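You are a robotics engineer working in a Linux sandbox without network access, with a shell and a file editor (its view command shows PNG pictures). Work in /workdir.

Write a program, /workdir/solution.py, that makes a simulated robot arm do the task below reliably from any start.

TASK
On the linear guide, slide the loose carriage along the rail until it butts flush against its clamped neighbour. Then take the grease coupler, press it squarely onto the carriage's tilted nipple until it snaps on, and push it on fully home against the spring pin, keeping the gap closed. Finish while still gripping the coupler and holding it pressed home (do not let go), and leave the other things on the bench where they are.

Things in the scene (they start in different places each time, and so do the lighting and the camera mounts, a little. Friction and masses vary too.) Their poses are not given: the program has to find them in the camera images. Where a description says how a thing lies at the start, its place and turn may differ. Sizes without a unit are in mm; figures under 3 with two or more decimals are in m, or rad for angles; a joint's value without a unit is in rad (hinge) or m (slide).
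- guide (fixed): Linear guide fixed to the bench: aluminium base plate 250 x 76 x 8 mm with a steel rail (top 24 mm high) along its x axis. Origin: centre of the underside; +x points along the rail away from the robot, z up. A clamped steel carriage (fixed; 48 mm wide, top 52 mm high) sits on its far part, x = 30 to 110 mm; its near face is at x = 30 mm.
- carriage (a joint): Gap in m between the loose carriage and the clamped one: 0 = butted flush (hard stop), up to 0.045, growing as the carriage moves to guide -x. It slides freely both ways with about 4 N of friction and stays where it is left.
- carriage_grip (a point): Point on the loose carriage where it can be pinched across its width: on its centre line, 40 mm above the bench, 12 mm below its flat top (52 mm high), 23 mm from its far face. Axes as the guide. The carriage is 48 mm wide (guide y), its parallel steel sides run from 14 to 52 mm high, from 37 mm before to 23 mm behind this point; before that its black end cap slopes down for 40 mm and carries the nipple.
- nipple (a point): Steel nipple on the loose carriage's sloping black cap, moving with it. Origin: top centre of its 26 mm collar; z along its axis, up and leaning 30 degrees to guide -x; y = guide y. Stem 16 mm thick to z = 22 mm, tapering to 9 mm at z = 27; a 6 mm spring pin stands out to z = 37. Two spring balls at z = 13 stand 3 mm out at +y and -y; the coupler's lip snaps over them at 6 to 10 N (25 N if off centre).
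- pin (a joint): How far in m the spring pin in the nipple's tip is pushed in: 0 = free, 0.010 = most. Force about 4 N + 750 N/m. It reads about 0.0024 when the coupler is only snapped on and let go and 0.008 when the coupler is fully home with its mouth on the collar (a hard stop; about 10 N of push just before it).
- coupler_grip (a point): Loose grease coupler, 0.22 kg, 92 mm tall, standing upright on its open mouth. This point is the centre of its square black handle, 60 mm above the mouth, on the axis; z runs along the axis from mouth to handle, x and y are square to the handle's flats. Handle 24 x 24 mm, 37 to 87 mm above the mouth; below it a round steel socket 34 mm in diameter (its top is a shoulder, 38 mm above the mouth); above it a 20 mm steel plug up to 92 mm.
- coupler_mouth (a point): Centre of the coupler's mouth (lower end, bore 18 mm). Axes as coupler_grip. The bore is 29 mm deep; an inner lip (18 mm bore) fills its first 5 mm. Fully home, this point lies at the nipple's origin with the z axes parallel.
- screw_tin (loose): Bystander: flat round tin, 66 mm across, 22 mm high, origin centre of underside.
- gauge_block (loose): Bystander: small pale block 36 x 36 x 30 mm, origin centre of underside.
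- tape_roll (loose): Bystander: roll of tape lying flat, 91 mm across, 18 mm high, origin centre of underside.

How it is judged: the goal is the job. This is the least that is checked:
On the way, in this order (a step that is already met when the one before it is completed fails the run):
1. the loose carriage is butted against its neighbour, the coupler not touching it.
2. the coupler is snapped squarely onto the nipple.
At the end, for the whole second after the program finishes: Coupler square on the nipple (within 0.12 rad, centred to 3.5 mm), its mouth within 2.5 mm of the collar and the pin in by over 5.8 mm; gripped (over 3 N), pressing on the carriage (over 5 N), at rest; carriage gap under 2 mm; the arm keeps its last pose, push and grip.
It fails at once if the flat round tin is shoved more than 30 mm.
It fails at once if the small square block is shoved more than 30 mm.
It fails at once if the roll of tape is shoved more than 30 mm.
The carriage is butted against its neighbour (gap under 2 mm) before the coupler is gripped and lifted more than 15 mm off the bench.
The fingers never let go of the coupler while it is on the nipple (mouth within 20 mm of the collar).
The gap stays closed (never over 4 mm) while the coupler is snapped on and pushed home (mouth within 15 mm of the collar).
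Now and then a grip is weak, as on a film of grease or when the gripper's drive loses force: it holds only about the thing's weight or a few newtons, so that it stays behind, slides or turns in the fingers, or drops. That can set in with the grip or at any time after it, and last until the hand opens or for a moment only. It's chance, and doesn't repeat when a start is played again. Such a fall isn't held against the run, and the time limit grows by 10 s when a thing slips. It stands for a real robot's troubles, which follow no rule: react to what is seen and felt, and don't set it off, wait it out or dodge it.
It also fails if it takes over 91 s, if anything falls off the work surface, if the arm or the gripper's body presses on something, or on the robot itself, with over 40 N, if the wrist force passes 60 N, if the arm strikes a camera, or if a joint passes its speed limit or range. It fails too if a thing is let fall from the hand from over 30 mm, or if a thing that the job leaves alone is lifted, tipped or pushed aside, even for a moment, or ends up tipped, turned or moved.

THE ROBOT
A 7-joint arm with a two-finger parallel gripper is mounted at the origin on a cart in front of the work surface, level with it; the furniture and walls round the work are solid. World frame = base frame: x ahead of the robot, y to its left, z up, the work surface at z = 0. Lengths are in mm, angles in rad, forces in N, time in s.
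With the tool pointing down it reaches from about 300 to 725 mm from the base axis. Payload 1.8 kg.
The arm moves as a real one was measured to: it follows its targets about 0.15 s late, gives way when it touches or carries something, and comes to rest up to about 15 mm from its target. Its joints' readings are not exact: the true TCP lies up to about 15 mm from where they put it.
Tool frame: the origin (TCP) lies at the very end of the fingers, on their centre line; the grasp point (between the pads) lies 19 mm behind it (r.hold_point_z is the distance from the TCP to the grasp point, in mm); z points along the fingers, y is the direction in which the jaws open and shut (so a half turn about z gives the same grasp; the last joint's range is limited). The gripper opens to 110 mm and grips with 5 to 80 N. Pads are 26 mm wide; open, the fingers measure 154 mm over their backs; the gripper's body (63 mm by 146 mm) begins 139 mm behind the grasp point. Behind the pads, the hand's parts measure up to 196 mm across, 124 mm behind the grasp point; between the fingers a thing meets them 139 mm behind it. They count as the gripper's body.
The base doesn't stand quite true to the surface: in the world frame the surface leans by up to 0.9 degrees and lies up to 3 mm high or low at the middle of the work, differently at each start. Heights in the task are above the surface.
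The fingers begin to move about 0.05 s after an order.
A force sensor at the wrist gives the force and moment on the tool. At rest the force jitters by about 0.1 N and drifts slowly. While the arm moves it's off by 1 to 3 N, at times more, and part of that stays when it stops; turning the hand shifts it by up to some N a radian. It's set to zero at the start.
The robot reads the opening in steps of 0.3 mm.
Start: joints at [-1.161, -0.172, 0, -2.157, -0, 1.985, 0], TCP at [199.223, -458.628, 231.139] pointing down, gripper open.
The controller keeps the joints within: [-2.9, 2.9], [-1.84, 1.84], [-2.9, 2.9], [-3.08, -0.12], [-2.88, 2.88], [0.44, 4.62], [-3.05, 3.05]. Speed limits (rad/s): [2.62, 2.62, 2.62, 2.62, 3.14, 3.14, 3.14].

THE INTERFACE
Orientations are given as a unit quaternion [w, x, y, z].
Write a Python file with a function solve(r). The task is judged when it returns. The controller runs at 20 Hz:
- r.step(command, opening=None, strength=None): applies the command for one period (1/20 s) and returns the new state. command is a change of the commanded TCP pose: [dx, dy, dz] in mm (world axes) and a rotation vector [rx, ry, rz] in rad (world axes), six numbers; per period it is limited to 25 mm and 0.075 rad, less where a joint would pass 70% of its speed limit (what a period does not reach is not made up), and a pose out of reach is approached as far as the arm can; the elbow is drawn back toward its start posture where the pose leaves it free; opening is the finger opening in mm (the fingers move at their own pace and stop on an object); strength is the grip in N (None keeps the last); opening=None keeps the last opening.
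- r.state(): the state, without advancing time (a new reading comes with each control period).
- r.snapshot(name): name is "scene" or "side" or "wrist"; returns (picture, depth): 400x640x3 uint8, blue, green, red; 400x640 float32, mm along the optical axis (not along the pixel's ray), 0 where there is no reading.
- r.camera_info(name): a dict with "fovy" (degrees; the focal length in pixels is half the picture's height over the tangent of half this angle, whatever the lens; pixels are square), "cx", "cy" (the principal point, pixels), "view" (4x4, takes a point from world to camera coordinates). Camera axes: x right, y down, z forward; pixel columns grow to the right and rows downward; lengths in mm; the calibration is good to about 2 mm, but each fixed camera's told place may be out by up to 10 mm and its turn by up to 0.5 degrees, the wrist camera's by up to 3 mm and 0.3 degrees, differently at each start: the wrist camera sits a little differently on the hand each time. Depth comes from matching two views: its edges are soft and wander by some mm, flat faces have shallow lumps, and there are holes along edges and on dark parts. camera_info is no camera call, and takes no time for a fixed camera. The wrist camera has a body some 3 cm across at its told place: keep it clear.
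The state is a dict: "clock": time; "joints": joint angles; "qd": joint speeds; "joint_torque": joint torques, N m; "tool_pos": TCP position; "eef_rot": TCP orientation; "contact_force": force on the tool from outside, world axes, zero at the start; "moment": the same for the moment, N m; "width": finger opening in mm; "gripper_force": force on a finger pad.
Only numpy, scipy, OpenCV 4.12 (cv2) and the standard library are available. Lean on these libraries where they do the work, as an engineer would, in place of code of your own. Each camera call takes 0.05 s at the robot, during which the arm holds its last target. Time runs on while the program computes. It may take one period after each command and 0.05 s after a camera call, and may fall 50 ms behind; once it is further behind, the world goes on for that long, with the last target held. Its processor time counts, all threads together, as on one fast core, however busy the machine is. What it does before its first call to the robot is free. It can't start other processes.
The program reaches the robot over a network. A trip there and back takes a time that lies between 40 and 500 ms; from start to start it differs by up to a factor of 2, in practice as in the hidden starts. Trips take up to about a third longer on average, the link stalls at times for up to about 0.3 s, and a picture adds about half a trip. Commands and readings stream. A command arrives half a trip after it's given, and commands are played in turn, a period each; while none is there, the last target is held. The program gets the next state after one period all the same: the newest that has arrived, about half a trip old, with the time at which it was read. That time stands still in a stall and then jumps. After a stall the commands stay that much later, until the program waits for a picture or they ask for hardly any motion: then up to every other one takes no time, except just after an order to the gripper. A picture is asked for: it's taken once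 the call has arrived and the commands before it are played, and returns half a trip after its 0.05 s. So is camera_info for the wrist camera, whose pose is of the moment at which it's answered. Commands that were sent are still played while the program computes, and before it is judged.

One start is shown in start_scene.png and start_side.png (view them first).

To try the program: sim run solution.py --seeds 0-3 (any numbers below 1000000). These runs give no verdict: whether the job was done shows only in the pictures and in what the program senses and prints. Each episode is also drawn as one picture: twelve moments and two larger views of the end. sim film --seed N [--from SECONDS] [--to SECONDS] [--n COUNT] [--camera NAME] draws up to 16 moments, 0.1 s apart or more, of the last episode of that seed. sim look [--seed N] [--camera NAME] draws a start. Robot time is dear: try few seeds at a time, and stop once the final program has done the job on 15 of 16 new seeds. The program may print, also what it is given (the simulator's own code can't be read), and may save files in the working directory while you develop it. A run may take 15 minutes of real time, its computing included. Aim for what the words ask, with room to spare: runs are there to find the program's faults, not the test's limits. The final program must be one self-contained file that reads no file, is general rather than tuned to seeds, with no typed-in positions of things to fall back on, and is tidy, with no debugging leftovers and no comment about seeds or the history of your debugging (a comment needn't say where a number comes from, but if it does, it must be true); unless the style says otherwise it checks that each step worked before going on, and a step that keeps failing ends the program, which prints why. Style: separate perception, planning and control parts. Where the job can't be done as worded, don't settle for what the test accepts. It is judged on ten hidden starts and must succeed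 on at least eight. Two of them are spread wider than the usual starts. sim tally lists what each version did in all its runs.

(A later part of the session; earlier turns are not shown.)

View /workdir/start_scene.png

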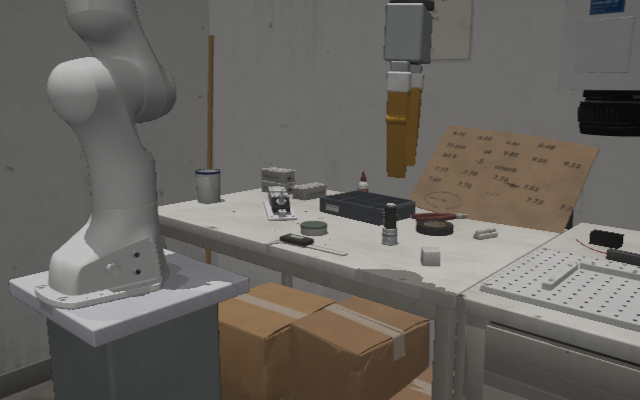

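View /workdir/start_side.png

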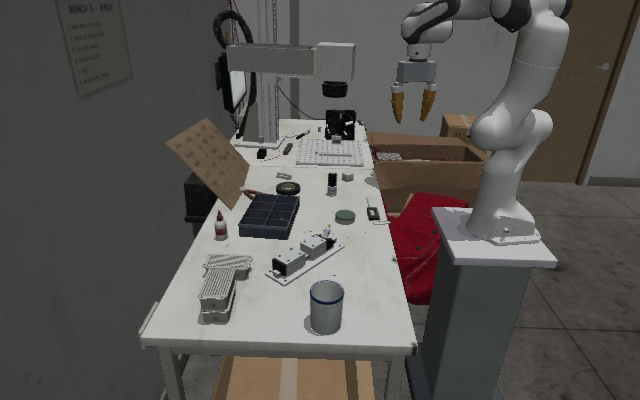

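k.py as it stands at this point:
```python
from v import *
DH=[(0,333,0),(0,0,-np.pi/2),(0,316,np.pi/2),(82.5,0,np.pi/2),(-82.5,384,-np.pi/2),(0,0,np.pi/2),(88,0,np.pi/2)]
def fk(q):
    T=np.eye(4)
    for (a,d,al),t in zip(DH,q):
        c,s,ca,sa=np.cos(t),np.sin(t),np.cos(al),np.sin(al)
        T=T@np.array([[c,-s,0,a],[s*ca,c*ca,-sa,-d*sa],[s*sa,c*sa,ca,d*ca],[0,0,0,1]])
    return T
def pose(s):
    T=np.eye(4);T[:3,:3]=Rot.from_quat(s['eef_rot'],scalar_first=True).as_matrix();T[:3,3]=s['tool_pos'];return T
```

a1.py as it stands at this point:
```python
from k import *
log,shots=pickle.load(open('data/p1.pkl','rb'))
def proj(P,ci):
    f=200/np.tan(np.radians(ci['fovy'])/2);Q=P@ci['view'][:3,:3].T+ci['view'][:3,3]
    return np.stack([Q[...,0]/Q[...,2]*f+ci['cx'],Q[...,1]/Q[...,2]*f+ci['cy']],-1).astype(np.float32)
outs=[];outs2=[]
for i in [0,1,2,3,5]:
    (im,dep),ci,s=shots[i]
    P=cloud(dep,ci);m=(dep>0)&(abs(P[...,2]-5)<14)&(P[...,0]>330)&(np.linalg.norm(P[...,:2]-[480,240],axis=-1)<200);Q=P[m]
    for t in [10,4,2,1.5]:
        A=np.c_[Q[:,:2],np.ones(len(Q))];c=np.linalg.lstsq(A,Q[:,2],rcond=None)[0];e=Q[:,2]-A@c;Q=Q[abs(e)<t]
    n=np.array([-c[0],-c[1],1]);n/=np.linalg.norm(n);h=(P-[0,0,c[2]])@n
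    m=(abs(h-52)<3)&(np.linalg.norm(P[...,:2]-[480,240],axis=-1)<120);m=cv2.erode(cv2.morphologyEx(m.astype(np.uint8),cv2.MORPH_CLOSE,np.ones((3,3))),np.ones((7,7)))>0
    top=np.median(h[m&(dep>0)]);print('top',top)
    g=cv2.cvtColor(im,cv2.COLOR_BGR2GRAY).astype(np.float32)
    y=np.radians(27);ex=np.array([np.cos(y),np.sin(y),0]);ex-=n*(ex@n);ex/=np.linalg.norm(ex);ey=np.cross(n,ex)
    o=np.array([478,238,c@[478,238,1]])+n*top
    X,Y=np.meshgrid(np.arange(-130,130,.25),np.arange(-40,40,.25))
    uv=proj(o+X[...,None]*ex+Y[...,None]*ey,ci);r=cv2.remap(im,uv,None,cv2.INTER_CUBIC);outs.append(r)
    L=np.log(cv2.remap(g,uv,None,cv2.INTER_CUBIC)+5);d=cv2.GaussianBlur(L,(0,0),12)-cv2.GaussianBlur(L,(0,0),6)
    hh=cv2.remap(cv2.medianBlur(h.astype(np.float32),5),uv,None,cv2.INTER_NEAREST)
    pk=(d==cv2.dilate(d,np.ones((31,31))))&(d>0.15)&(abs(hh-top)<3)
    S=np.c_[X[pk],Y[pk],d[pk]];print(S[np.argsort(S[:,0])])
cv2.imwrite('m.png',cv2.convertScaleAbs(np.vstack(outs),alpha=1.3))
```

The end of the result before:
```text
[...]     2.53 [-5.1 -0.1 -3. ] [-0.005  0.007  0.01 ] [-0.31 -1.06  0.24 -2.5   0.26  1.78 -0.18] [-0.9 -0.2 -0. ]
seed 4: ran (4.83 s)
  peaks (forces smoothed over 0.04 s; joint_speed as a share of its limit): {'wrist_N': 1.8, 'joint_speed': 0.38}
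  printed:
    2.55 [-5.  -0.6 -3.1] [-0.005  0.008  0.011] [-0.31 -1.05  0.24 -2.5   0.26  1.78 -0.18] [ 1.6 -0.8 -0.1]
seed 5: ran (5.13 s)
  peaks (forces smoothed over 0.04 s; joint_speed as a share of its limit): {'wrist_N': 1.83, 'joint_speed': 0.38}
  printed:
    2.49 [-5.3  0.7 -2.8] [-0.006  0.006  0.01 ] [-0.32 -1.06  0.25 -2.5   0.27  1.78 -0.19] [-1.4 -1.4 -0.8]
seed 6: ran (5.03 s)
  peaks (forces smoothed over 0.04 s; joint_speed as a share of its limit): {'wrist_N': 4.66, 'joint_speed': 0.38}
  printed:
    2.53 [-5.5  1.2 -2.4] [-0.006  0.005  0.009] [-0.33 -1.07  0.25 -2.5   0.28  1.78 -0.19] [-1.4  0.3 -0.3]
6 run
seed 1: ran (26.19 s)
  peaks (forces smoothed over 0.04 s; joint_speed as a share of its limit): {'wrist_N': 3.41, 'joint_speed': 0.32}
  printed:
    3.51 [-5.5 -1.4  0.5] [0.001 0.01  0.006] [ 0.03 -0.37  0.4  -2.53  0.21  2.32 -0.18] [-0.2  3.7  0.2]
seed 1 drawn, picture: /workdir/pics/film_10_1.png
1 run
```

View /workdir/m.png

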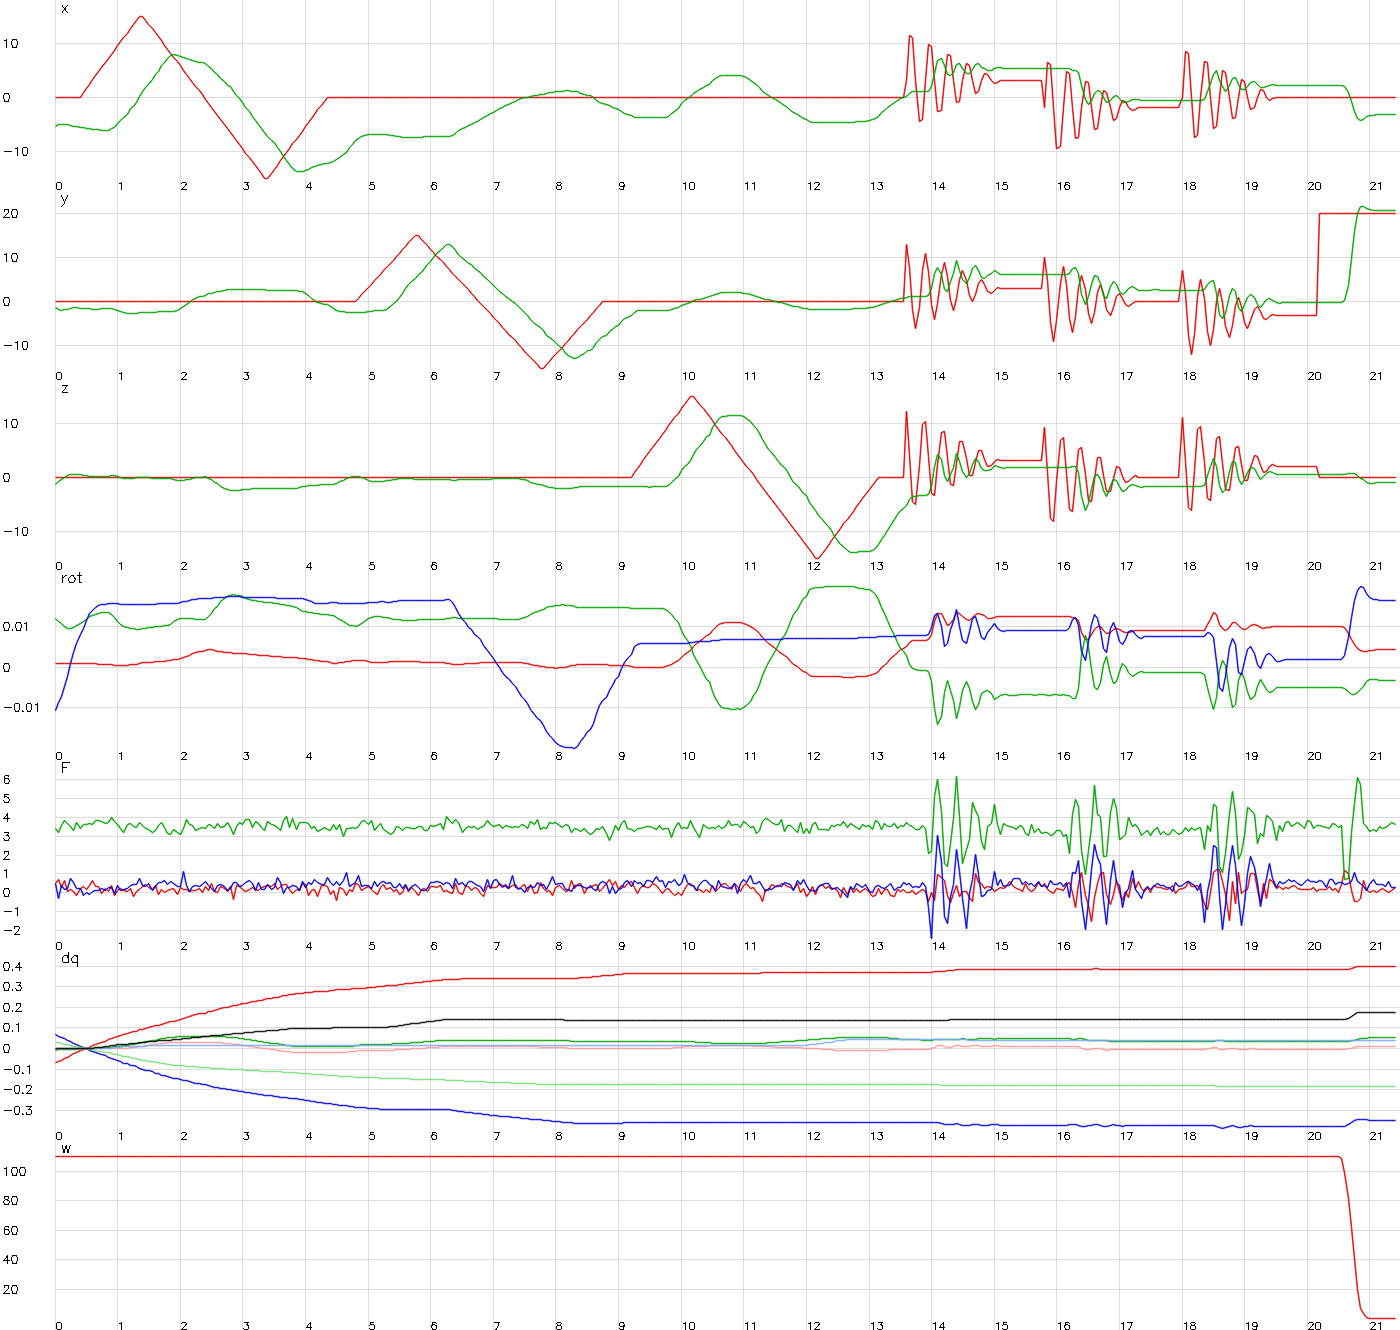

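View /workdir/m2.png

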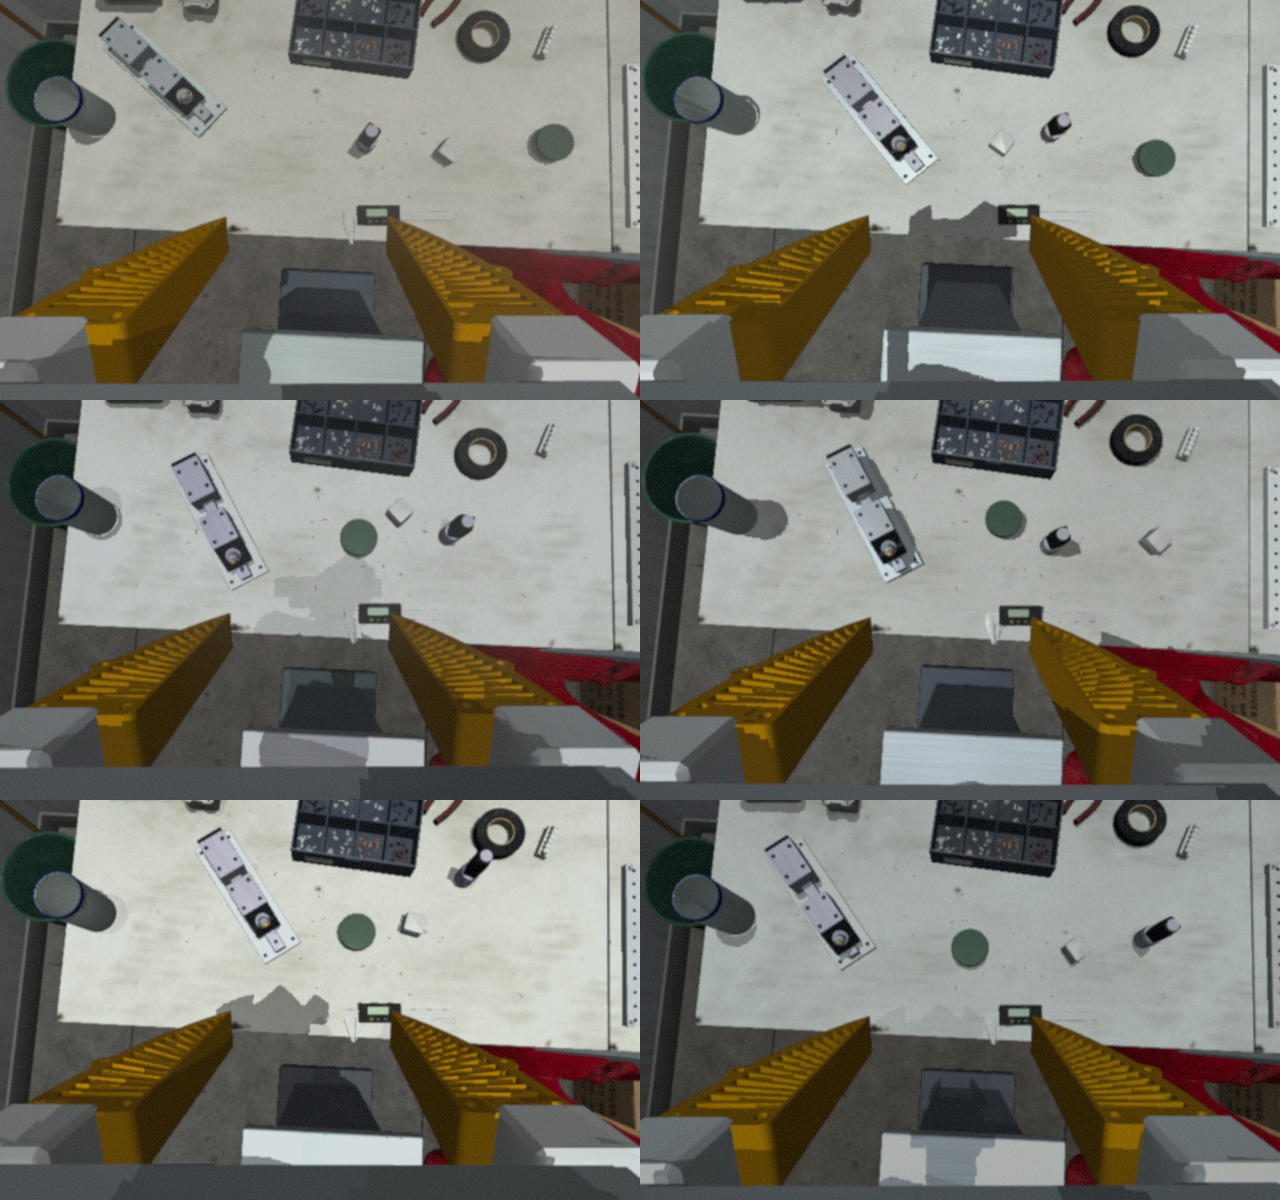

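```bash
cd /workdir; cat > part1.py <<'E'
"""Butt the loose carriage against its neighbour, then press the grease coupler home on its nipple.

Lengths are in mm, angles in rad, forces in N. A pose is a 4x4 matrix.
The file has four parts: perception, planning, control, and the job that strings them together.
"""
from collections import deque, namedtuple

import cv2
import numpy as np
from scipy import ndimage
from scipy.optimize import least_squares
from scipy.spatial import cKDTree
from scipy.spatial.transform import Rotation

X, Y, Z = np.eye(3)

# Guide, in its own frame. The screw pattern and the nipple's place were measured in wrist pictures.
CARRIAGE_TOP = 52.0
SCREW_ROWS = np.array([-19.0, 19.0, 44.4, 87.6])    # x with the gap closed
ROW_IS_LOOSE = np.array([1.0, 1.0, 0.0, 0.0])
SCREW_HALF_PITCH = 16.0
CARRIAGE_GRIP_X = 7.0
NIPPLE_ORIGIN = np.array([-50.0, 0.0, 44.0])
NIPPLE_LEAN = np.radians(30)

# Coupler, in the frame of its mouth.
SOCKET_RADIUS, SHOULDER = 17.0, 38.0
HANDLE_WIDTH, HANDLE_TOP = 24.0, 87.0
PLUG_RADIUS, COUPLER_LENGTH = 10.0, 92.0


class Failure(Exception):
    """The job cannot go on."""


def pose(position=(0, 0, 0), rotvec=(0, 0, 0)):
    result = np.eye(4)
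    result[:3, :3] = Rotation.from_rotvec(rotvec).as_matrix()
    result[:3, 3] = position
    return result


def apply(frame, points):
    return np.asarray(points) @ frame[:3, :3].T + frame[:3, 3]


def inverse(frame):
    return np.linalg.inv(frame)


def shifted(frame, offset):
    """The pose moved by an offset in world axes."""
    return pose(offset) @ frame


def turn_between(start, end):
    """Rotation vector, in world axes, that takes one pose's orientation to the other's."""
    return Rotation.from_matrix(end[:3, :3] @ start[:3, :3].T).as_rotvec()


def swing(start, end):
    """Rotation vector of the shortest turn from one unit vector to another."""
    axis = np.cross(start, end)
    sine = np.linalg.norm(axis)
    return axis * np.arctan2(sine, start @ end) / max(sine, 1e-9)


def across(vector, axis):
    return vector - axis * (vector @ axis)


# ---------------------------------------------------------------------------------- perception

class Guide(namedtuple("Guide", "frame gap")):
    @property
    def nipple(self):
        return self.frame @ pose(NIPPLE_ORIGIN - self.gap * X, -NIPPLE_LEAN * Y)


class View:
    """A wrist picture as a point cloud, with the bench plane as it appears in that picture."""

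    def __init__(self, picture, depth, lens, camera, tool):
        self.picture, self.depth, self.camera, self.tool = picture, depth, camera, tool
        rows, cols = np.indices(depth.shape, dtype=np.float32)
        self.focal = depth.shape[0] / 2 / np.tan(np.radians(lens["fovy"]) / 2)
        self.centre = np.array([lens["cx"], lens["cy"]])
        rays = np.dstack([(cols - lens["cx"]) / self.focal, (rows - lens["cy"]) / self.focal,
                          np.ones_like(rows)])
        self.points = apply(camera, rays * depth[..., None])
        self.grey = cv2.cvtColor(picture, cv2.COLOR_BGR2GRAY)
        fingers = cv2.inRange(cv2.cvtColor(picture, cv2.COLOR_BGR2HSV), (10, 130, 30), (30, 255, 255))
        behind_fingers = (self.points - tool[:3, 3]) @ tool[:3, 2] < -70
        self.valid = (depth > 0) & ~behind_fingers & (cv2.dilate(fingers, np.ones((7, 7))) == 0)
        self.bench = self._fit_bench()
        self.height = (self.points - self.bench[:3, 3]) @ self.bench[:3, 2]

    def _fit_bench(self):
        points = self.points[::4, ::4][self.valid[::4, ::4]]
        points = points[np.abs(points[:, 2]) < 30]
        if len(points) < 300:
            raise Failure("the bench is not in the wrist camera's view")
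        design = np.c_[points[:, :2], np.ones(len(points))]
        plane = np.array([0, 0, np.median(points[:, 2])])
        for band in (10, 5, 3, 2, 1.5):
            near = np.abs(design @ plane - points[:, 2]) < band
            plane = np.linalg.lstsq(design[near], points[near, 2], rcond=None)[0]
        normal = np.array([-plane[0], -plane[1], 1])
        return pose(plane[2] * Z, swing(Z, normal / np.linalg.norm(normal)))

    def project(self, points):
        local = apply(inverse(self.camera), points)
        return (local[..., :2] / local[..., 2:] * self.focal + self.centre).astype(np.float32)


def find_screws(view):
    """Bench-frame xy of the small dark spots that lie at the height of the carriage tops."""
    level = view.valid & (np.abs(view.height - CARRIAGE_TOP) < 3)
    level = cv2.morphologyEx(level.astype(np.uint8), cv2.MORPH_CLOSE, np.ones((5, 5)))
    level = cv2.morphologyEx(level, cv2.MORPH_OPEN, np.ones((9, 9)))
    log_grey = np.log(view.grey.astype(np.float32) + 8)
    disc = cv2.getStructuringElement(cv2.MORPH_ELLIPSE, (11, 11))
    labels, _ = ndimage.label(level)
    spots = []
    for index, box in enumerate(ndimage.find_objects(labels), 1):
        own = (labels[box] == index) & view.valid[box] & (np.abs(view.height[box] - CARRIAGE_TOP) < 3)
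        if own.sum() < 200:
            continue
        patch = apply(inverse(view.bench), view.points[box][own])
        low, high = patch[:, :2].min(0) - 8, patch[:, :2].max(0) + 8
        xs, ys = np.meshgrid(np.arange(low[0], high[0]), np.arange(low[1], high[1]), indexing="ij")
        pixels = view.project(apply(view.bench, np.dstack([xs, ys, np.full_like(xs, np.median(patch[:, 2]))])))
        flat = cv2.remap(log_grey, pixels, None, cv2.INTER_LINEAR, borderMode=cv2.BORDER_REPLICATE)
        inside = cv2.remap((labels == index).astype(np.uint8), pixels, None, cv2.INTER_NEAREST) > 0
        dip = cv2.GaussianBlur(cv2.morphologyEx(flat, cv2.MORPH_BLACKHAT, disc), (0, 0), 1.0)
        for i, j in np.argwhere((dip == cv2.dilate(dip, disc)) & (dip > 0.3) & inside):
            window = np.s_[max(i - 4, 0):i + 5, max(j - 4, 0):j + 5]
            weight = np.maximum(dip[window] - 0.5 * dip[i, j], 0)
            spots.append([np.average(xs[window], weights=weight), np.average(ys[window], weights=weight)])
    return np.reshape(spots, (-1, 2))


def screw_pattern(x, y, yaw, gap):
    """Bench-frame xy of the eight screws, row by row."""
    along, side = np.array([np.cos(yaw), np.sin(yaw)]), np.array([-np.sin(yaw), np.cos(yaw)])
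    rows = np.array([x, y]) + np.outer(SCREW_ROWS - gap * ROW_IS_LOOSE, along)
    return (rows[:, None] + np.outer([-SCREW_HALF_PITCH, SCREW_HALF_PITCH], side)).reshape(-1, 2)


def find_guide(view, expected=None):
    """The guide's pose and gap from the screws on its carriages, or None.

    Without an expected guide all four rows of screws must show; with one, both carriages must.
    """
    spots = find_screws(view)
    if len(spots) < 4:
        return None
    tree = cKDTree(spots)
    best = None
    for i, j in tree.query_pairs(2 * SCREW_HALF_PITCH + 2):
        span, middle = spots[j] - spots[i], (spots[i] + spots[j]) / 2
        if np.linalg.norm(span) < 2 * SCREW_HALF_PITCH - 2:
            continue
        along = np.array([span[1], -span[0]]) / np.linalg.norm(span)
        along *= np.sign(along @ middle)
        yaw = np.arctan2(along[1], along[0])
        for row, loose in zip(SCREW_ROWS, ROW_IS_LOOSE):
            guesses = [(*(middle - along * (row - gap * loose)), yaw, gap) for gap in range(0, 48, 2)]
            if expected is not None:
                guesses = [g for g in guesses if np.linalg.norm(g[:2] - expected.frame[:2, 3]) < 20]
            if not guesses:
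                continue
            distances, nearest = tree.query([screw_pattern(*guess) for guess in guesses])
            costs = np.minimum(distances, 3).sum(1)
            k = costs.argmin()
            if best is None or costs[k] < best[0]:
                best = costs[k], guesses[k], distances[k] < 3, spots[nearest[k]]
    if best is None:
        return None
    _, guess, seen, matches = best
    rows_seen = seen.reshape(4, 2).any(1)
    if expected is None:
        enough = rows_seen.all() and seen.sum() >= 6
    else:
        enough = rows_seen[:2].any() and rows_seen[2:].any() and seen.sum() >= 4
    if not enough:
        return None
    fit = least_squares(lambda p: (screw_pattern(*p) - matches)[seen].ravel(), guess,
                        loss="soft_l1", f_scale=0.3, x_scale=[1, 1, 0.02, 1])
    x, y, yaw, gap = fit.x
    return Guide(view.bench @ pose((x, y, 0), yaw * Z), gap)


def coupler_distance(points):
    """Signed distance of points, given in the mouth's frame, from the coupler's surface."""
    def prism(outline, low, high):
        ends = np.maximum(low - points[:, 2], points[:, 2] - high)
        excess = np.c_[outline, ends]
        return np.linalg.norm(np.maximum(excess, 0), axis=1) + np.minimum(excess.max(1), 0)

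    radius = np.hypot(points[:, 0], points[:, 1])
    return np.minimum.reduce([prism(radius - SOCKET_RADIUS, 0, SHOULDER),
                              prism(np.abs(points[:, :2]) - HANDLE_WIDTH / 2, SHOULDER - 20, HANDLE_TOP),
                              prism(radius - PLUG_RADIUS, SHOULDER, COUPLER_LENGTH)])


def fit_coupler(points, guess, free):
    """Fit the coupler's shape to points. Returns its pose and the share of points on its surface.

    `free` picks from x, y, z, rx, ry, rz (the guess's own axes, about the middle of the handle).
    """
    points = points[::max(1, len(points) // 700)]
    pivot = pose(60 * Z)

    def moved(values):
        change = np.zeros(6)
        change[free] = values
        return guess @ pivot @ pose(change[:3], change[3:] / 30) @ inverse(pivot)

    def residuals(values):
        return coupler_distance(apply(inverse(moved(values)), points))

    values = np.zeros(len(free))
    for scale in (3.0, 0.8):
        values = least_squares(residuals, values, loss="cauchy", f_scale=scale, max_nfev=15, ftol=1e-3).x
    return moved(values), np.exp(-(residuals(values) / 1.5) ** 2).mean()
E
cat > a2.py <<'E'
from k import *
import k,time
import part1 as S
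log,shots=pickle.load(open('data/p1.pkl','rb'))
def mk(sh):
    (im,dep),ci,s=sh;return S.View(im,dep,ci,np.linalg.inv(ci['view']),k.pose(s))
for f in sorted(glob.glob('data/ov_*')):
    t=time.time();v=mk(pickle.load(open(f,'rb'))[1][0]);t1=time.time();g=S.find_guide(v);print(len(S.find_screws(v)),g.frame[:3,3],np.degrees(np.arctan2(g.frame[1,0],g.frame[0,0])),g.gap,t1-t,time.time()-t1)
A=[];b=[];g=None;crops=[]
for i,sh in enumerate(shots):
    v=mk(sh);g2=S.find_guide(v,g)
    if g2 is None: print('none');continue
    g=g2;print(g.frame[:3,3],np.degrees(np.arctan2(g.frame[1,0],g.frame[0,0])),g.gap)
    F=g.frame@S.pose([-g.gap,0,0]);c=v.project(S.apply(g.nipple,[0,0,32]));u0,v0=c.astype(int)
    im=v.picture.astype(float);w=(im[...,2]-im[...,0])/(im.sum(-1)+1);m=np.zeros_like(w);m[v0-14:v0+14,u0-14:u0+14]=1;w=(w*m>0.5*(w*m).max())*1.
    cv,cu=S.ndimage.center_of_mass(w);d=np.r_[(np.array([cu,cv])-v.centre)/v.focal,1];T=np.linalg.inv(F)@v.camera;d=T[:3,:3]@d;d/=np.linalg.norm(d)
    M=np.eye(3)-np.outer(d,d);A.append(M);b.append(M@T[:3,3]);crops.append((v,g))
p=np.linalg.lstsq(np.vstack(A),np.concatenate(b),rcond=None)[0];print('pin',p,(np.vstack(A)@p-np.concatenate(b)),'origin',p-32*np.array([-.5,0,.866]))
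S.NIPPLE_ORIGIN=p-32*np.array([-.5,0,.866]);S.NIPPLE_ORIGIN[1]=0
o=[]
for v,g in crops:
    c=v.project(S.apply(g.nipple,[0,0,15])).astype(int)-30;im=cv2.resize(v.picture[c[1]:c[1]+60,c[0]:c[0]+60],None,fx=6,fy=6,interpolation=cv2.INTER_CUBIC);im=cv2.convertScaleAbs(im,alpha=1.4)
    a=np.linspace(0,6.28,40)
    for r,z in [(13,0),(8,22),(3,37)]:
        q=(v.project(S.apply(g.nipple,np.c_[r*np.cos(a),r*np.sin(a),a*0+z]))-c+.5)*6-.5;cv2.polylines(im,[q.round().astype(np.int32)],True,(0,0,255))
    o.append(im)
    L=S.apply(np.linalg.inv(g.nipple),v.points[v.valid]);r=np.hypot(L[:,0],L[:,1]);m=(r>16)&(r<20)&(abs(L[:,2])<10);print('cap z',np.median(L[m,2]))
cv2.imwrite('m.png',np.hstack(o))
E
python3 a2.py
```

View /workdir/m.png

```text
9 [617.414 320.277   7.314] 48.39779039550998 23.252127820113657 0.03250861167907715 0.020443439483642578
11 [542.945 179.322   4.105] 40.0524327019236 18.565201542922836 0.021726131439208984 0.016580581665039062
10 [536.911 214.987   9.642] 28.60479065016714 30.470877441999257 0.015333175659179688 0.016167163848876953
10 [551.068 189.312  10.578] 28.50560953404882 30.305412001384 0.011045694351196289 0.016524553298950195
11 [583.248 164.935  12.011] 32.9752233285939 16.61305786683107 0.012127399444580078 0.017186403274536133
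9 [568.252 284.613  13.774] 35.191063730257305 40.452407118867335 0.011537551879882812 0.016286373138427734
[502.739 242.666  12.25 ] 27.278157213271665 36.47132304336982
[497.738 249.32   12.605] 27.619842802143726 36.31280322262328
[496.315 248.527  13.057] 27.706576674798466 36.20611541729335
[496.112 250.11   13.07 ] 27.790462104067572 36.13825928150296
[500.356 249.505   9.813] 27.34958094976668 36.54138318382586
[500.131 248.647   8.52 ] 27.305792208276507 36.474601784458436
pin [-70.173  -1.098  70.145] [-1.845 -1.844 -0.886 -2.051 -2.129  0.585  3.022  4.858  0.607  3.178  3.07   0.587 -1.609 -1.824 -0.025 -0.697 -2.132 -0.868] origin [-54.173  -1.098  42.433]
cap z -3.5169155308277738
cap z -3.330481519759161
cap z -3.4664130912699704
cap z -3.447013822492579
cap z -3.1517219421524487
cap z -3.098604607815247
```

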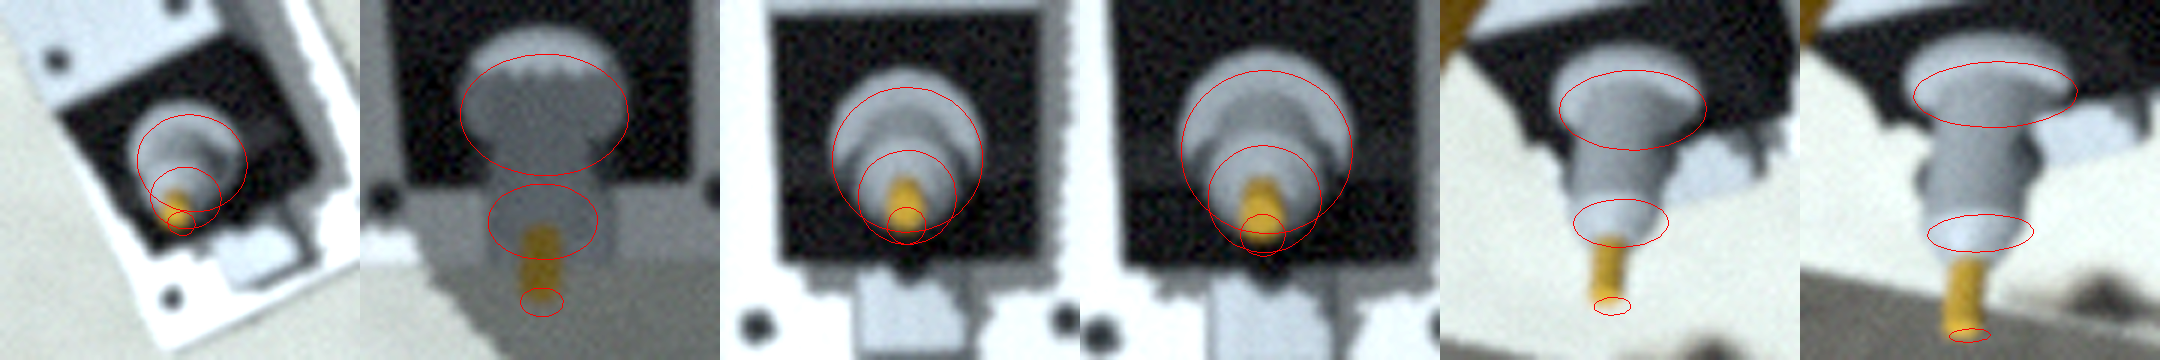

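```bash
cd /workdir; python3 - <<'E'
s=open('a2.py').read()
s=s.replace("w=(w*m>0.5*(w*m).max())*1.","w=w*m;lab,n=S.ndimage.label(w>0.16);cs=np.array(S.ndimage.center_of_mass(lab>0,lab,range(1,n+1)));sz=np.bincount(lab.ravel())[1:];w=(lab==1+np.argmin(np.linalg.norm(cs-[v0,u0],axis=1)+100*(sz<6)))*1.")
s=s.replace("sorted(glob.glob('data/ov_*'))","[]")
open('a2.py','w').write(s)
E
python3 a2.py
```

View /workdir/m.png

```text
[502.739 242.666  12.25 ] 27.278157213271665 36.47132304336982
[497.738 249.32   12.605] 27.619842802143726 36.31280322262328
[496.315 248.527  13.057] 27.706576674798466 36.20611541729335
[496.112 250.11   13.07 ] 27.790462104067572 36.13825928150296
[500.356 249.505   9.813] 27.34958094976668 36.54138318382586
[500.131 248.647   8.52 ] 27.305792208276507 36.474601784458436
pin [-69.044   0.63   70.703] [ 0.549 -0.988 -0.166 -0.669  0.397  0.236  0.151  0.43   0.04   0.228  0.518  0.057 -0.551 -0.057  0.276  0.291 -0.3   -0.443] origin [-53.044   0.63   42.991]
cap z -3.3929604427164577
cap z -3.265028921478887
cap z -3.3389983470094933
cap z -3.324526592503503
cap z -3.1749657232286665
cap z -3.219379427877101
```

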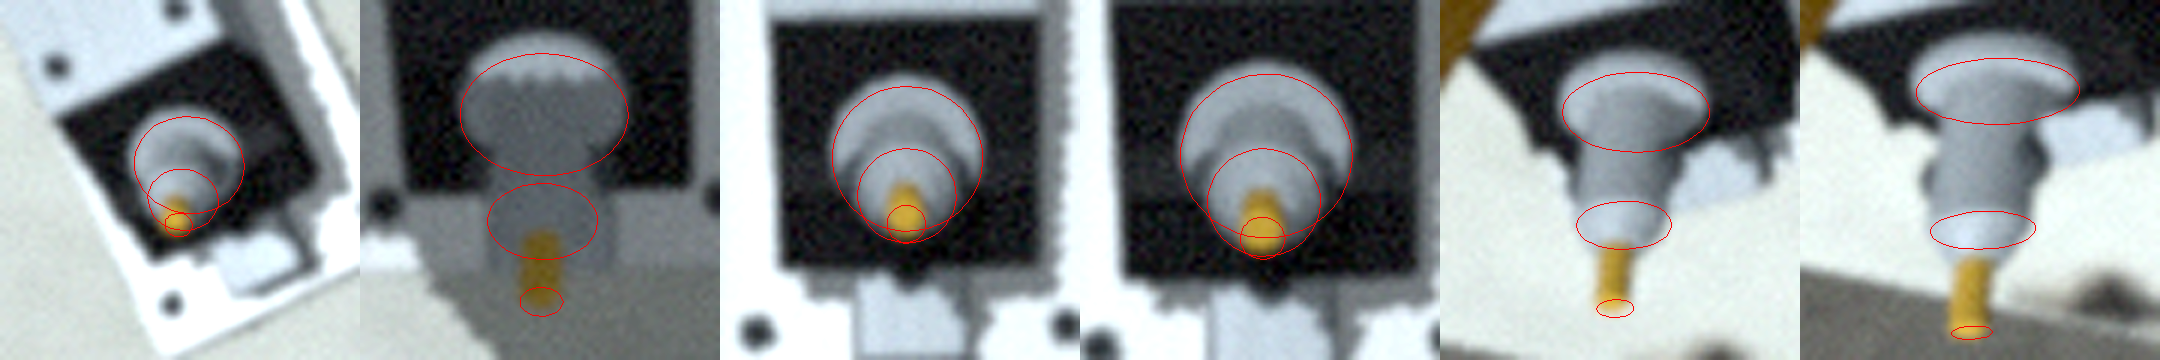

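```bash
cd /workdir; sed -i 's/NIPPLE_ORIGIN = np.array(\[-50.0, 0.0, 44.0\])/NIPPLE_ORIGIN = np.array([-52.6, 0.0, 43.1])/' part1.py
cat > part2.py <<'E'


def points_near(view, coupler, margin):
    """The view's points that stand clear of the bench and lie within a margin of a coupler pose."""
    points = view.points[view.valid & (view.height > 6)]
    points = points[np.linalg.norm(points - apply(coupler, 46 * Z), axis=1) < 55 + margin]
    return points[coupler_distance(apply(inverse(coupler), points)) < margin]


def handle_contrast(view, coupler):
    """How much darker the picture is just inside the handle's outline than just outside it."""
    half = HANDLE_WIDTH / 2
    corners = view.project(apply(coupler, [(x, y, z) for x in (-half, half) for y in (-half, half)
                                           for z in (SHOULDER, HANDLE_TOP)]))
    outline = cv2.convexHull(corners, clockwise=False)[:, 0]
    edges = np.roll(outline, -1, 0) - outline
    lengths = np.linalg.norm(edges, axis=1)
    outward = (edges[:, ::-1] * [1, -1] / lengths[:, None])[:, None]
    samples = outline[:, None] + np.linspace(0.05, 0.95, 12)[:, None] * edges[:, None]
    outside, inside = (np.log(cv2.remap(view.grey, (samples + side * outward).astype(np.float32), None,
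                                        cv2.INTER_LINEAR) + 15.0) for side in (1.2, -1.2))
    return np.average((outside - inside).mean(1), weights=lengths)


def fit_standing_coupler(view, spot):
    """Pose of a coupler standing near a spot, or None: place from depth, turn from the handle's outline."""
    foot = apply(inverse(view.bench), spot) * [1, 1, 0]
    local = apply(inverse(view.bench), view.points[view.valid & (view.height > HANDLE_TOP - 8)])
    top = local[np.linalg.norm(local[:, :2] - foot[:2], axis=1) < 35]
    if len(top) < 30 or abs(np.percentile(top[:, 2], 90) - COUPLER_LENGTH) > 4:
        return None
    foot[:2] = top[top[:, 2] > np.percentile(top[:, 2], 90) - 3, :2].mean(0)
    points = points_near(view, view.bench @ pose(foot), 7)
    coupler, support = max((fit_coupler(points, view.bench @ pose(foot, yaw * Z), [0, 1, 5])
                            for yaw in np.radians([0, 30, 60])), key=lambda fit: fit[1])
    turned = [coupler @ pose(rotvec=yaw * Z) for yaw in np.radians(np.arange(-14, 15, 2))]
    coupler = max(turned, key=lambda candidate: handle_contrast(view, candidate))
    return coupler if support > 0.45 and handle_contrast(view, coupler) > 0.2 else None


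def find_standing_coupler(view):
    """Search the whole view for a slim upright thing of the coupler's height, shape and colour."""
    labels, _ = ndimage.label(view.valid & (view.height > HANDLE_TOP - 8))
    found = []
    for index, box in enumerate(ndimage.find_objects(labels), 1):
        top = view.points[box][labels[box] == index]
        if len(top) >= 30 and np.ptp(top, axis=0).max() < 55:
            found.append(fit_standing_coupler(view, top.mean(0)))
    found = [coupler for coupler in found if coupler is not None]
    return max(found, key=lambda coupler: handle_contrast(view, coupler), default=None)


def find_held_coupler(view, expected):
    """The coupler's pose in the tool frame if it is between the fingers, else None."""
    def fit(guess, margin):
        points = points_near(view, guess, margin)
        points = points[np.abs(apply(inverse(view.tool), points)[:, 1]) < SOCKET_RADIUS + 4]
        if len(points) < 300:
            return guess, 0.0, 0
        coupler, support = fit_coupler(points, guess, [0, 1, 2, 4])
        return coupler, support, support * len(points)

    coupler, support, _ = fit(view.tool @ expected, 8)
    if support < 0.7:
        turned = [view.tool @ expected @ pose(60 * Z, angle * Y) @ pose(-(60 + slide) * Z)
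                  for angle in (-0.6, -0.3, 0, 0.3, 0.6) for slide in (0, 15)]
        coupler = max((fit(guess, 10) for guess in turned), key=lambda result: result[2])[0]
    coupler, support, _ = fit(coupler, 4)
    return inverse(view.tool) @ coupler if support > 0.6 else None


class Clutter:
    """Height map of everything on the bench except the coupler."""

    CELL, SIZE = 4.0, 500

    def __init__(self, view, coupler):
        points = view.points[view.valid & (view.height > 5)]
        heights = view.height[view.valid & (view.height > 5)]
        others = coupler_distance(apply(inverse(coupler), points)) > 10
        self.heights = np.zeros((self.SIZE, self.SIZE), np.float32)
        np.maximum.at(self.heights, self._cells(points[others]), heights[others])
        self.heights = cv2.medianBlur(self.heights, 3)

    def _cells(self, points):
        cells = np.clip((points[:, :2] / self.CELL + self.SIZE / 2).astype(int), 0, self.SIZE - 1)
        return cells[:, 0], cells[:, 1]

    def height_near(self, points, radius):
        size = 2 * int(np.ceil(radius / self.CELL)) + 1
        return cv2.dilate(self.heights, np.ones((size, size)))[self._cells(points)]


def fit_lying_coupler(view, points, guesses):
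    """The best fit to the points from several first guesses, or None if it is not the coupler."""
    coupler, _ = max((fit_coupler(points, guess, list(range(6))) for guess in guesses),
                     key=lambda fit: fit[1] + 0.2 * handle_contrast(view, fit[0]))
    points = points_near(view, coupler, 4)
    if len(points) < 150:
        return None
    coupler, support = fit_coupler(points, coupler, list(range(6)))
    length = np.ptp(apply(inverse(coupler), points)[:, 2])
    return coupler if support > 0.55 and length > 70 and handle_contrast(view, coupler) > 0.3 else None


def find_lying_coupler(view, clutter):
    """Search what is new on the bench for a coupler on its side."""
    new = view.valid & (view.height > 10) & (view.height < 110)
    new[new] = view.height[new] > clutter.height_near(view.points[new], 8) + 8
    labels, _ = ndimage.label(cv2.morphologyEx(new.astype(np.uint8), cv2.MORPH_CLOSE, np.ones((5, 5))))
    found = []
    for index, box in enumerate(ndimage.find_objects(labels), 1):
        points = view.points[box][(labels[box] == index) & new[box]]
        if len(points) < 150 or not 45 < np.linalg.norm(np.ptp(points, axis=0)) < 190:
            continue
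        axis = np.linalg.svd(points - points.mean(0), full_matrices=False)[2][0]
        middle = points.mean(0) - 10 * Z
        guesses = []
        for z in (axis, -axis):
            y = np.cross(z, Z) / np.linalg.norm(np.cross(z, Z))
            guess = pose(middle - 44 * z)
            guess[:3, :3] = np.c_[np.cross(y, z), y, z]
            guesses += [guess @ pose(rotvec=roll * Z) for roll in np.radians([0, 30, -30])]
        found.append(fit_lying_coupler(view, points, guesses))
    found = [coupler for coupler in found if coupler is not None]
    return max(found, key=lambda coupler: handle_contrast(view, coupler), default=None)
E
cat part1.py part2.py > perc.py; cat > dr.py <<'E'
from k import *
import k
def mk(S,sh):
    (im,dep),ci,s=sh;return S.View(im,dep,ci,np.linalg.inv(ci['view']),k.pose(s))
def drawc(S,v,C,half=50,z=4):
    c=v.project(S.apply(C,[0,0,46])).astype(int)-half;im=cv2.copyMakeBorder(v.picture,300,300,300,300,0)
    im=cv2.resize(im[c[1]+300:c[1]+300+2*half,c[0]+300:c[0]+300+2*half],None,fx=z,fy=z,interpolation=cv2.INTER_CUBIC);im=cv2.convertScaleAbs(im,alpha=1.3)
    a=np.linspace(0,6.283,40);L=[np.c_[r*np.cos(a),r*np.sin(a),a*0+h] for r,h in [(17,0),(17,38),(10,92)]]
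    sq=np.array([[12,12],[12,-12],[-12,-12],[-12,12]]);L+=[np.c_[sq,[h]*4] for h in(38,87)]+[np.array([[*p,38],[*p,87]]) for p in sq]
    for l in L: cv2.polylines(im,[((v.project(S.apply(C,l))-c+.5)*z-.5).round().astype(np.int32)],True,(0,0,255))
    return im
E
cat > a3.py <<'E'
from dr import *
import perc as S,time
sh=[pickle.load(open(f,'rb'))[1][0] for f in sorted(glob.glob('data/ov_*'))]+pickle.load(open('data/p1.pkl','rb'))[1][:4]
o=[]
for s in sh:
    v=mk(S,s);t=time.time();C=S.find_standing_coupler(v)
    if C is None: print('none');o.append(np.zeros((320,320,3),np.uint8));continue
    print(C[:3,3],np.degrees(np.arctan2(C[1,0],C[0,0]))%90,S.handle_contrast(v,C),S.fit_coupler(S.points_near(v,C,7),C,[0,1])[1],time.time()-t);o.append(drawc(S,v,C,40 if len(o)<7 else 80,4 if len(o)<7 else 2))
cv2.imwrite('m.png',np.vstack([np.hstack(o[:5]),np.hstack(o[5:])]))
E
python3 a3.py
```

View /workdir/m.png

```text
[498.232 -51.845   8.273] 52.05201083565571 0.4004388897506094 0.6352799157597471 0.05262255668640137
[ 520.518 -134.708    2.538] 24.170819591805223 0.6799813406184282 0.5939725845824211 0.05949711799621582
[ 514.882 -202.273   11.717] 61.050846619667105 0.5072387259757466 0.683919490835535 0.06421279907226562
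[ 495.836 -132.545    7.746] 27.14115629284572 0.6341119243863492 0.6556863335144241 0.04881548881530762
[ 622.816 -232.849    8.386] 50.27526664053211 0.5784707070426285 0.599897023423884 0.06386327743530273
[ 509.187 -301.469   13.007] 33.048373381564275 0.7903123355018133 0.5891587359854829 0.056062936782836914
[566.978  30.702  11.428] 66.43912237982644 0.6960850414592572 0.7080536069804025 0.058490753173828125
[563.406  38.296  10.978] 43.60742477253764 0.6752981414428479 0.7128856974337194 0.05471158027648926
[562.515  37.5     9.722] 61.74612387446421 0.6002060766611315 0.7278340143761229 0.12954044342041016
[562.77   39.06    9.343] 58.83812229036676 0.6188919418905192 0.7793218956383106 0.06390547752380371
```

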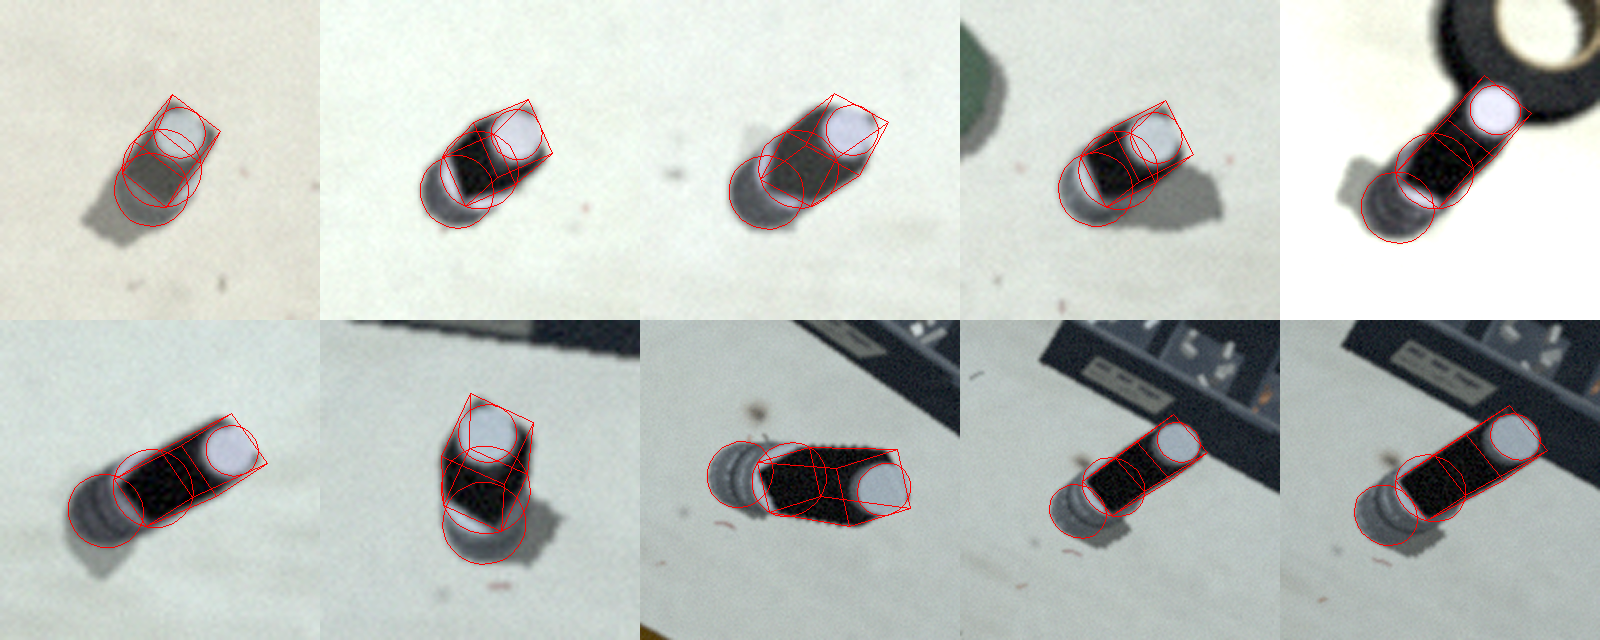

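```bash
cd /workdir; python3 - <<'E'
s=open('part2.py').read()
a=s.index('def handle_contrast');b=s.index('def fit_standing')
s=s[:a]+'''def outline_steps(view, outline):
    """Sample places along a convex outline in the picture, and the outward rise in brightness there."""
    edges = np.roll(outline, -1, 0) - outline
    lengths = np.linalg.norm(edges, axis=1) + 1e-6
    along = (np.arange(80) + 0.5) / 80 * lengths.sum()
    edge = np.searchsorted(np.cumsum(lengths), along)
    tangent = edges[edge] / lengths[edge, None]
    places = outline[edge] + tangent * (along - (np.cumsum(lengths) - lengths)[edge])[:, None]
    outward = tangent[:, ::-1] * [1, -1]
    outside, inside = (ndimage.map_coordinates(view.grey, (places + side * outward).T[::-1], float, order=1)
                       for side in (1.0, -1.0))
    return places, outside - inside


def within(outline, places):
    edges = np.roll(outline, -1, 0) - outline
    offsets = places[:, None] - outline
    return (edges[:, 0] * offsets[..., 1] - edges[:, 1] * offsets[..., 0] > 0).all(1)


def handle_contrast(view, coupler):
    """How well the black handle's outline, and the bright plug's on it, match the picture (0 to 1)."""
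    handle, plug = (cv2.convexHull(view.project(apply(coupler, corners)))[:, 0]
                    for corners in (HANDLE_CORNERS, PLUG_RIMS))
    places, rise = outline_steps(view, handle)
    plug_places, plug_rise = outline_steps(view, plug)
    if coupler[:3, 2] @ (view.camera[:3, 3] - coupler[:3, 3]) > COUPLER_LENGTH + 100:
        rise = np.r_[rise[~within(plug, places)], -plug_rise[within(handle, plug_places)][::2]]
    return np.mean(rise / (np.abs(rise) + 50))


def refine_on_outline(view, guess, free):
    """Move a coupler pose a little, so that its handle's outline matches the picture best."""
    def cost(values):
        return 0.002 * values @ values / len(free) - handle_contrast(view, nudged(guess, free, values))

    simplex = np.vstack([np.zeros(len(free)), 1.5 * np.eye(len(free))])
    best = minimize(cost, simplex[0], method="Nelder-Mead",
                    options={"initial_simplex": simplex, "xatol": 0.1, "fatol": 0.01, "maxfev": 80})
    return nudged(guess, free, best.x)


'''+s[b:]
a=s.index('    coupler, support = max((fit_coupler(points, view.bench');b=s.index('def find_standing')
s=s[:a]+'''    coupler, support = max((fit_coupler(points, view.bench @ pose(foot, yaw * Z), [0, 1, 5])
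                            for yaw in np.radians([0, 30, 60])), key=lambda fit: fit[1])
    if support < 0.45:
        return None
    coupler = max((refine_on_outline(view, coupler @ pose(rotvec=yaw * Z), [0, 1, 5])
                   for yaw in np.radians([-22, 0, 22, 45])), key=lambda fit: handle_contrast(view, fit))
    return coupler if handle_contrast(view, coupler) > 0.15 else None


'''+s[b:]
s=s.replace("handle_contrast(view, coupler) > 0.3","handle_contrast(view, coupler) > 0.1").replace("fit[1] + 0.2 * handle","fit[1] + 0.5 * handle")
open('part2.py','w').write(s)
s=open('part1.py').read()
s=s.replace("import least_squares","import least_squares, minimize")
s=s.replace("PLUG_RADIUS, COUPLER_LENGTH = 10.0, 92.0\n",'''PLUG_RADIUS, COUPLER_LENGTH = 10.0, 92.0
HANDLE_CORNERS = np.array([(x * HANDLE_WIDTH / 2, y * HANDLE_WIDTH / 2, z)
                           for x in (-1, 1) for y in (-1, 1) for z in (SHOULDER, HANDLE_TOP)])
PLUG_RIMS = np.array([(PLUG_RADIUS * np.cos(a), PLUG_RADIUS * np.sin(a), z)
                      for a in np.radians(range(0, 360, 20)) for z in (HANDLE_TOP, COUPLER_LENGTH)])
''')
a=s.index('def fit_coupler')
s=s[:a]+'''def nudged(coupler, free, values):
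    """A coupler pose moved in its own axes, about the middle of its handle.

    `free` picks the values' meaning from x, y, z, rx, ry, rz; turns count 30 to the rad.
    """
    change = np.zeros(6)
    change[free] = values
    result = coupler @ pose(60 * Z + change[:3], change[3:] / 30)
    result[:3, 3] -= 60 * result[:3, 2]
    return result


def fit_coupler(points, guess, free):
    """Fit the coupler's shape to points. Returns its pose and the share of points on its surface."""
    points = points[::max(1, len(points) // 700)]

    def residuals(values):
        return coupler_distance(apply(inverse(nudged(guess, free, values)), points))

    values = np.zeros(len(free))
    for scale in (3.0, 0.8):
        values = least_squares(residuals, values, loss="cauchy", f_scale=scale, max_nfev=15, ftol=1e-3).x
    return nudged(guess, free, values), np.exp(-(residuals(values) / 1.5) ** 2).mean()
'''
open('part1.py','w').write(s)
E
cat part1.py part2.py > perc.py; python3 a3.py
```

View /workdir/m.png

```text
[497.409 -52.026   8.273] 55.464562865515454 0.40513789775749814 0.6534465873347415 0.11357784271240234
[ 519.787 -134.742    2.518] 16.385677371643713 0.4788795088705716 0.6363726358001389 0.10975527763366699
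[ 514.006 -200.933   11.708] 76.02325669993697 0.4090840608665305 0.7661218883199731 0.12041687965393066
[ 495.348 -131.44     7.744] 19.596542690187462 0.43638225648735085 0.7059140007463249 0.10112524032592773
[ 624.663 -233.322    8.406] 61.47591369170476 0.48658882318091834 0.6429659603906631 0.10626626014709473
[ 509.302 -300.554   13.008] 40.68788450627745 0.46958377829630077 0.6374584135369058 0.10619330406188965
[566.259  30.737  11.418] 59.02006120535495 0.4496304346617912 0.75044792879152 0.10805559158325195
[563.37   38.314  10.978] 56.435291568898876 0.40108640360418174 0.8141260283953857 0.10589861869812012
[563.255  36.992   9.719] 59.8204381572313 0.45806476098198096 0.7317997487302347 0.18301892280578613
[562.997  38.719   9.338] 57.57660758665504 0.45483401270313834 0.7829731931165738 0.11733627319335938
```

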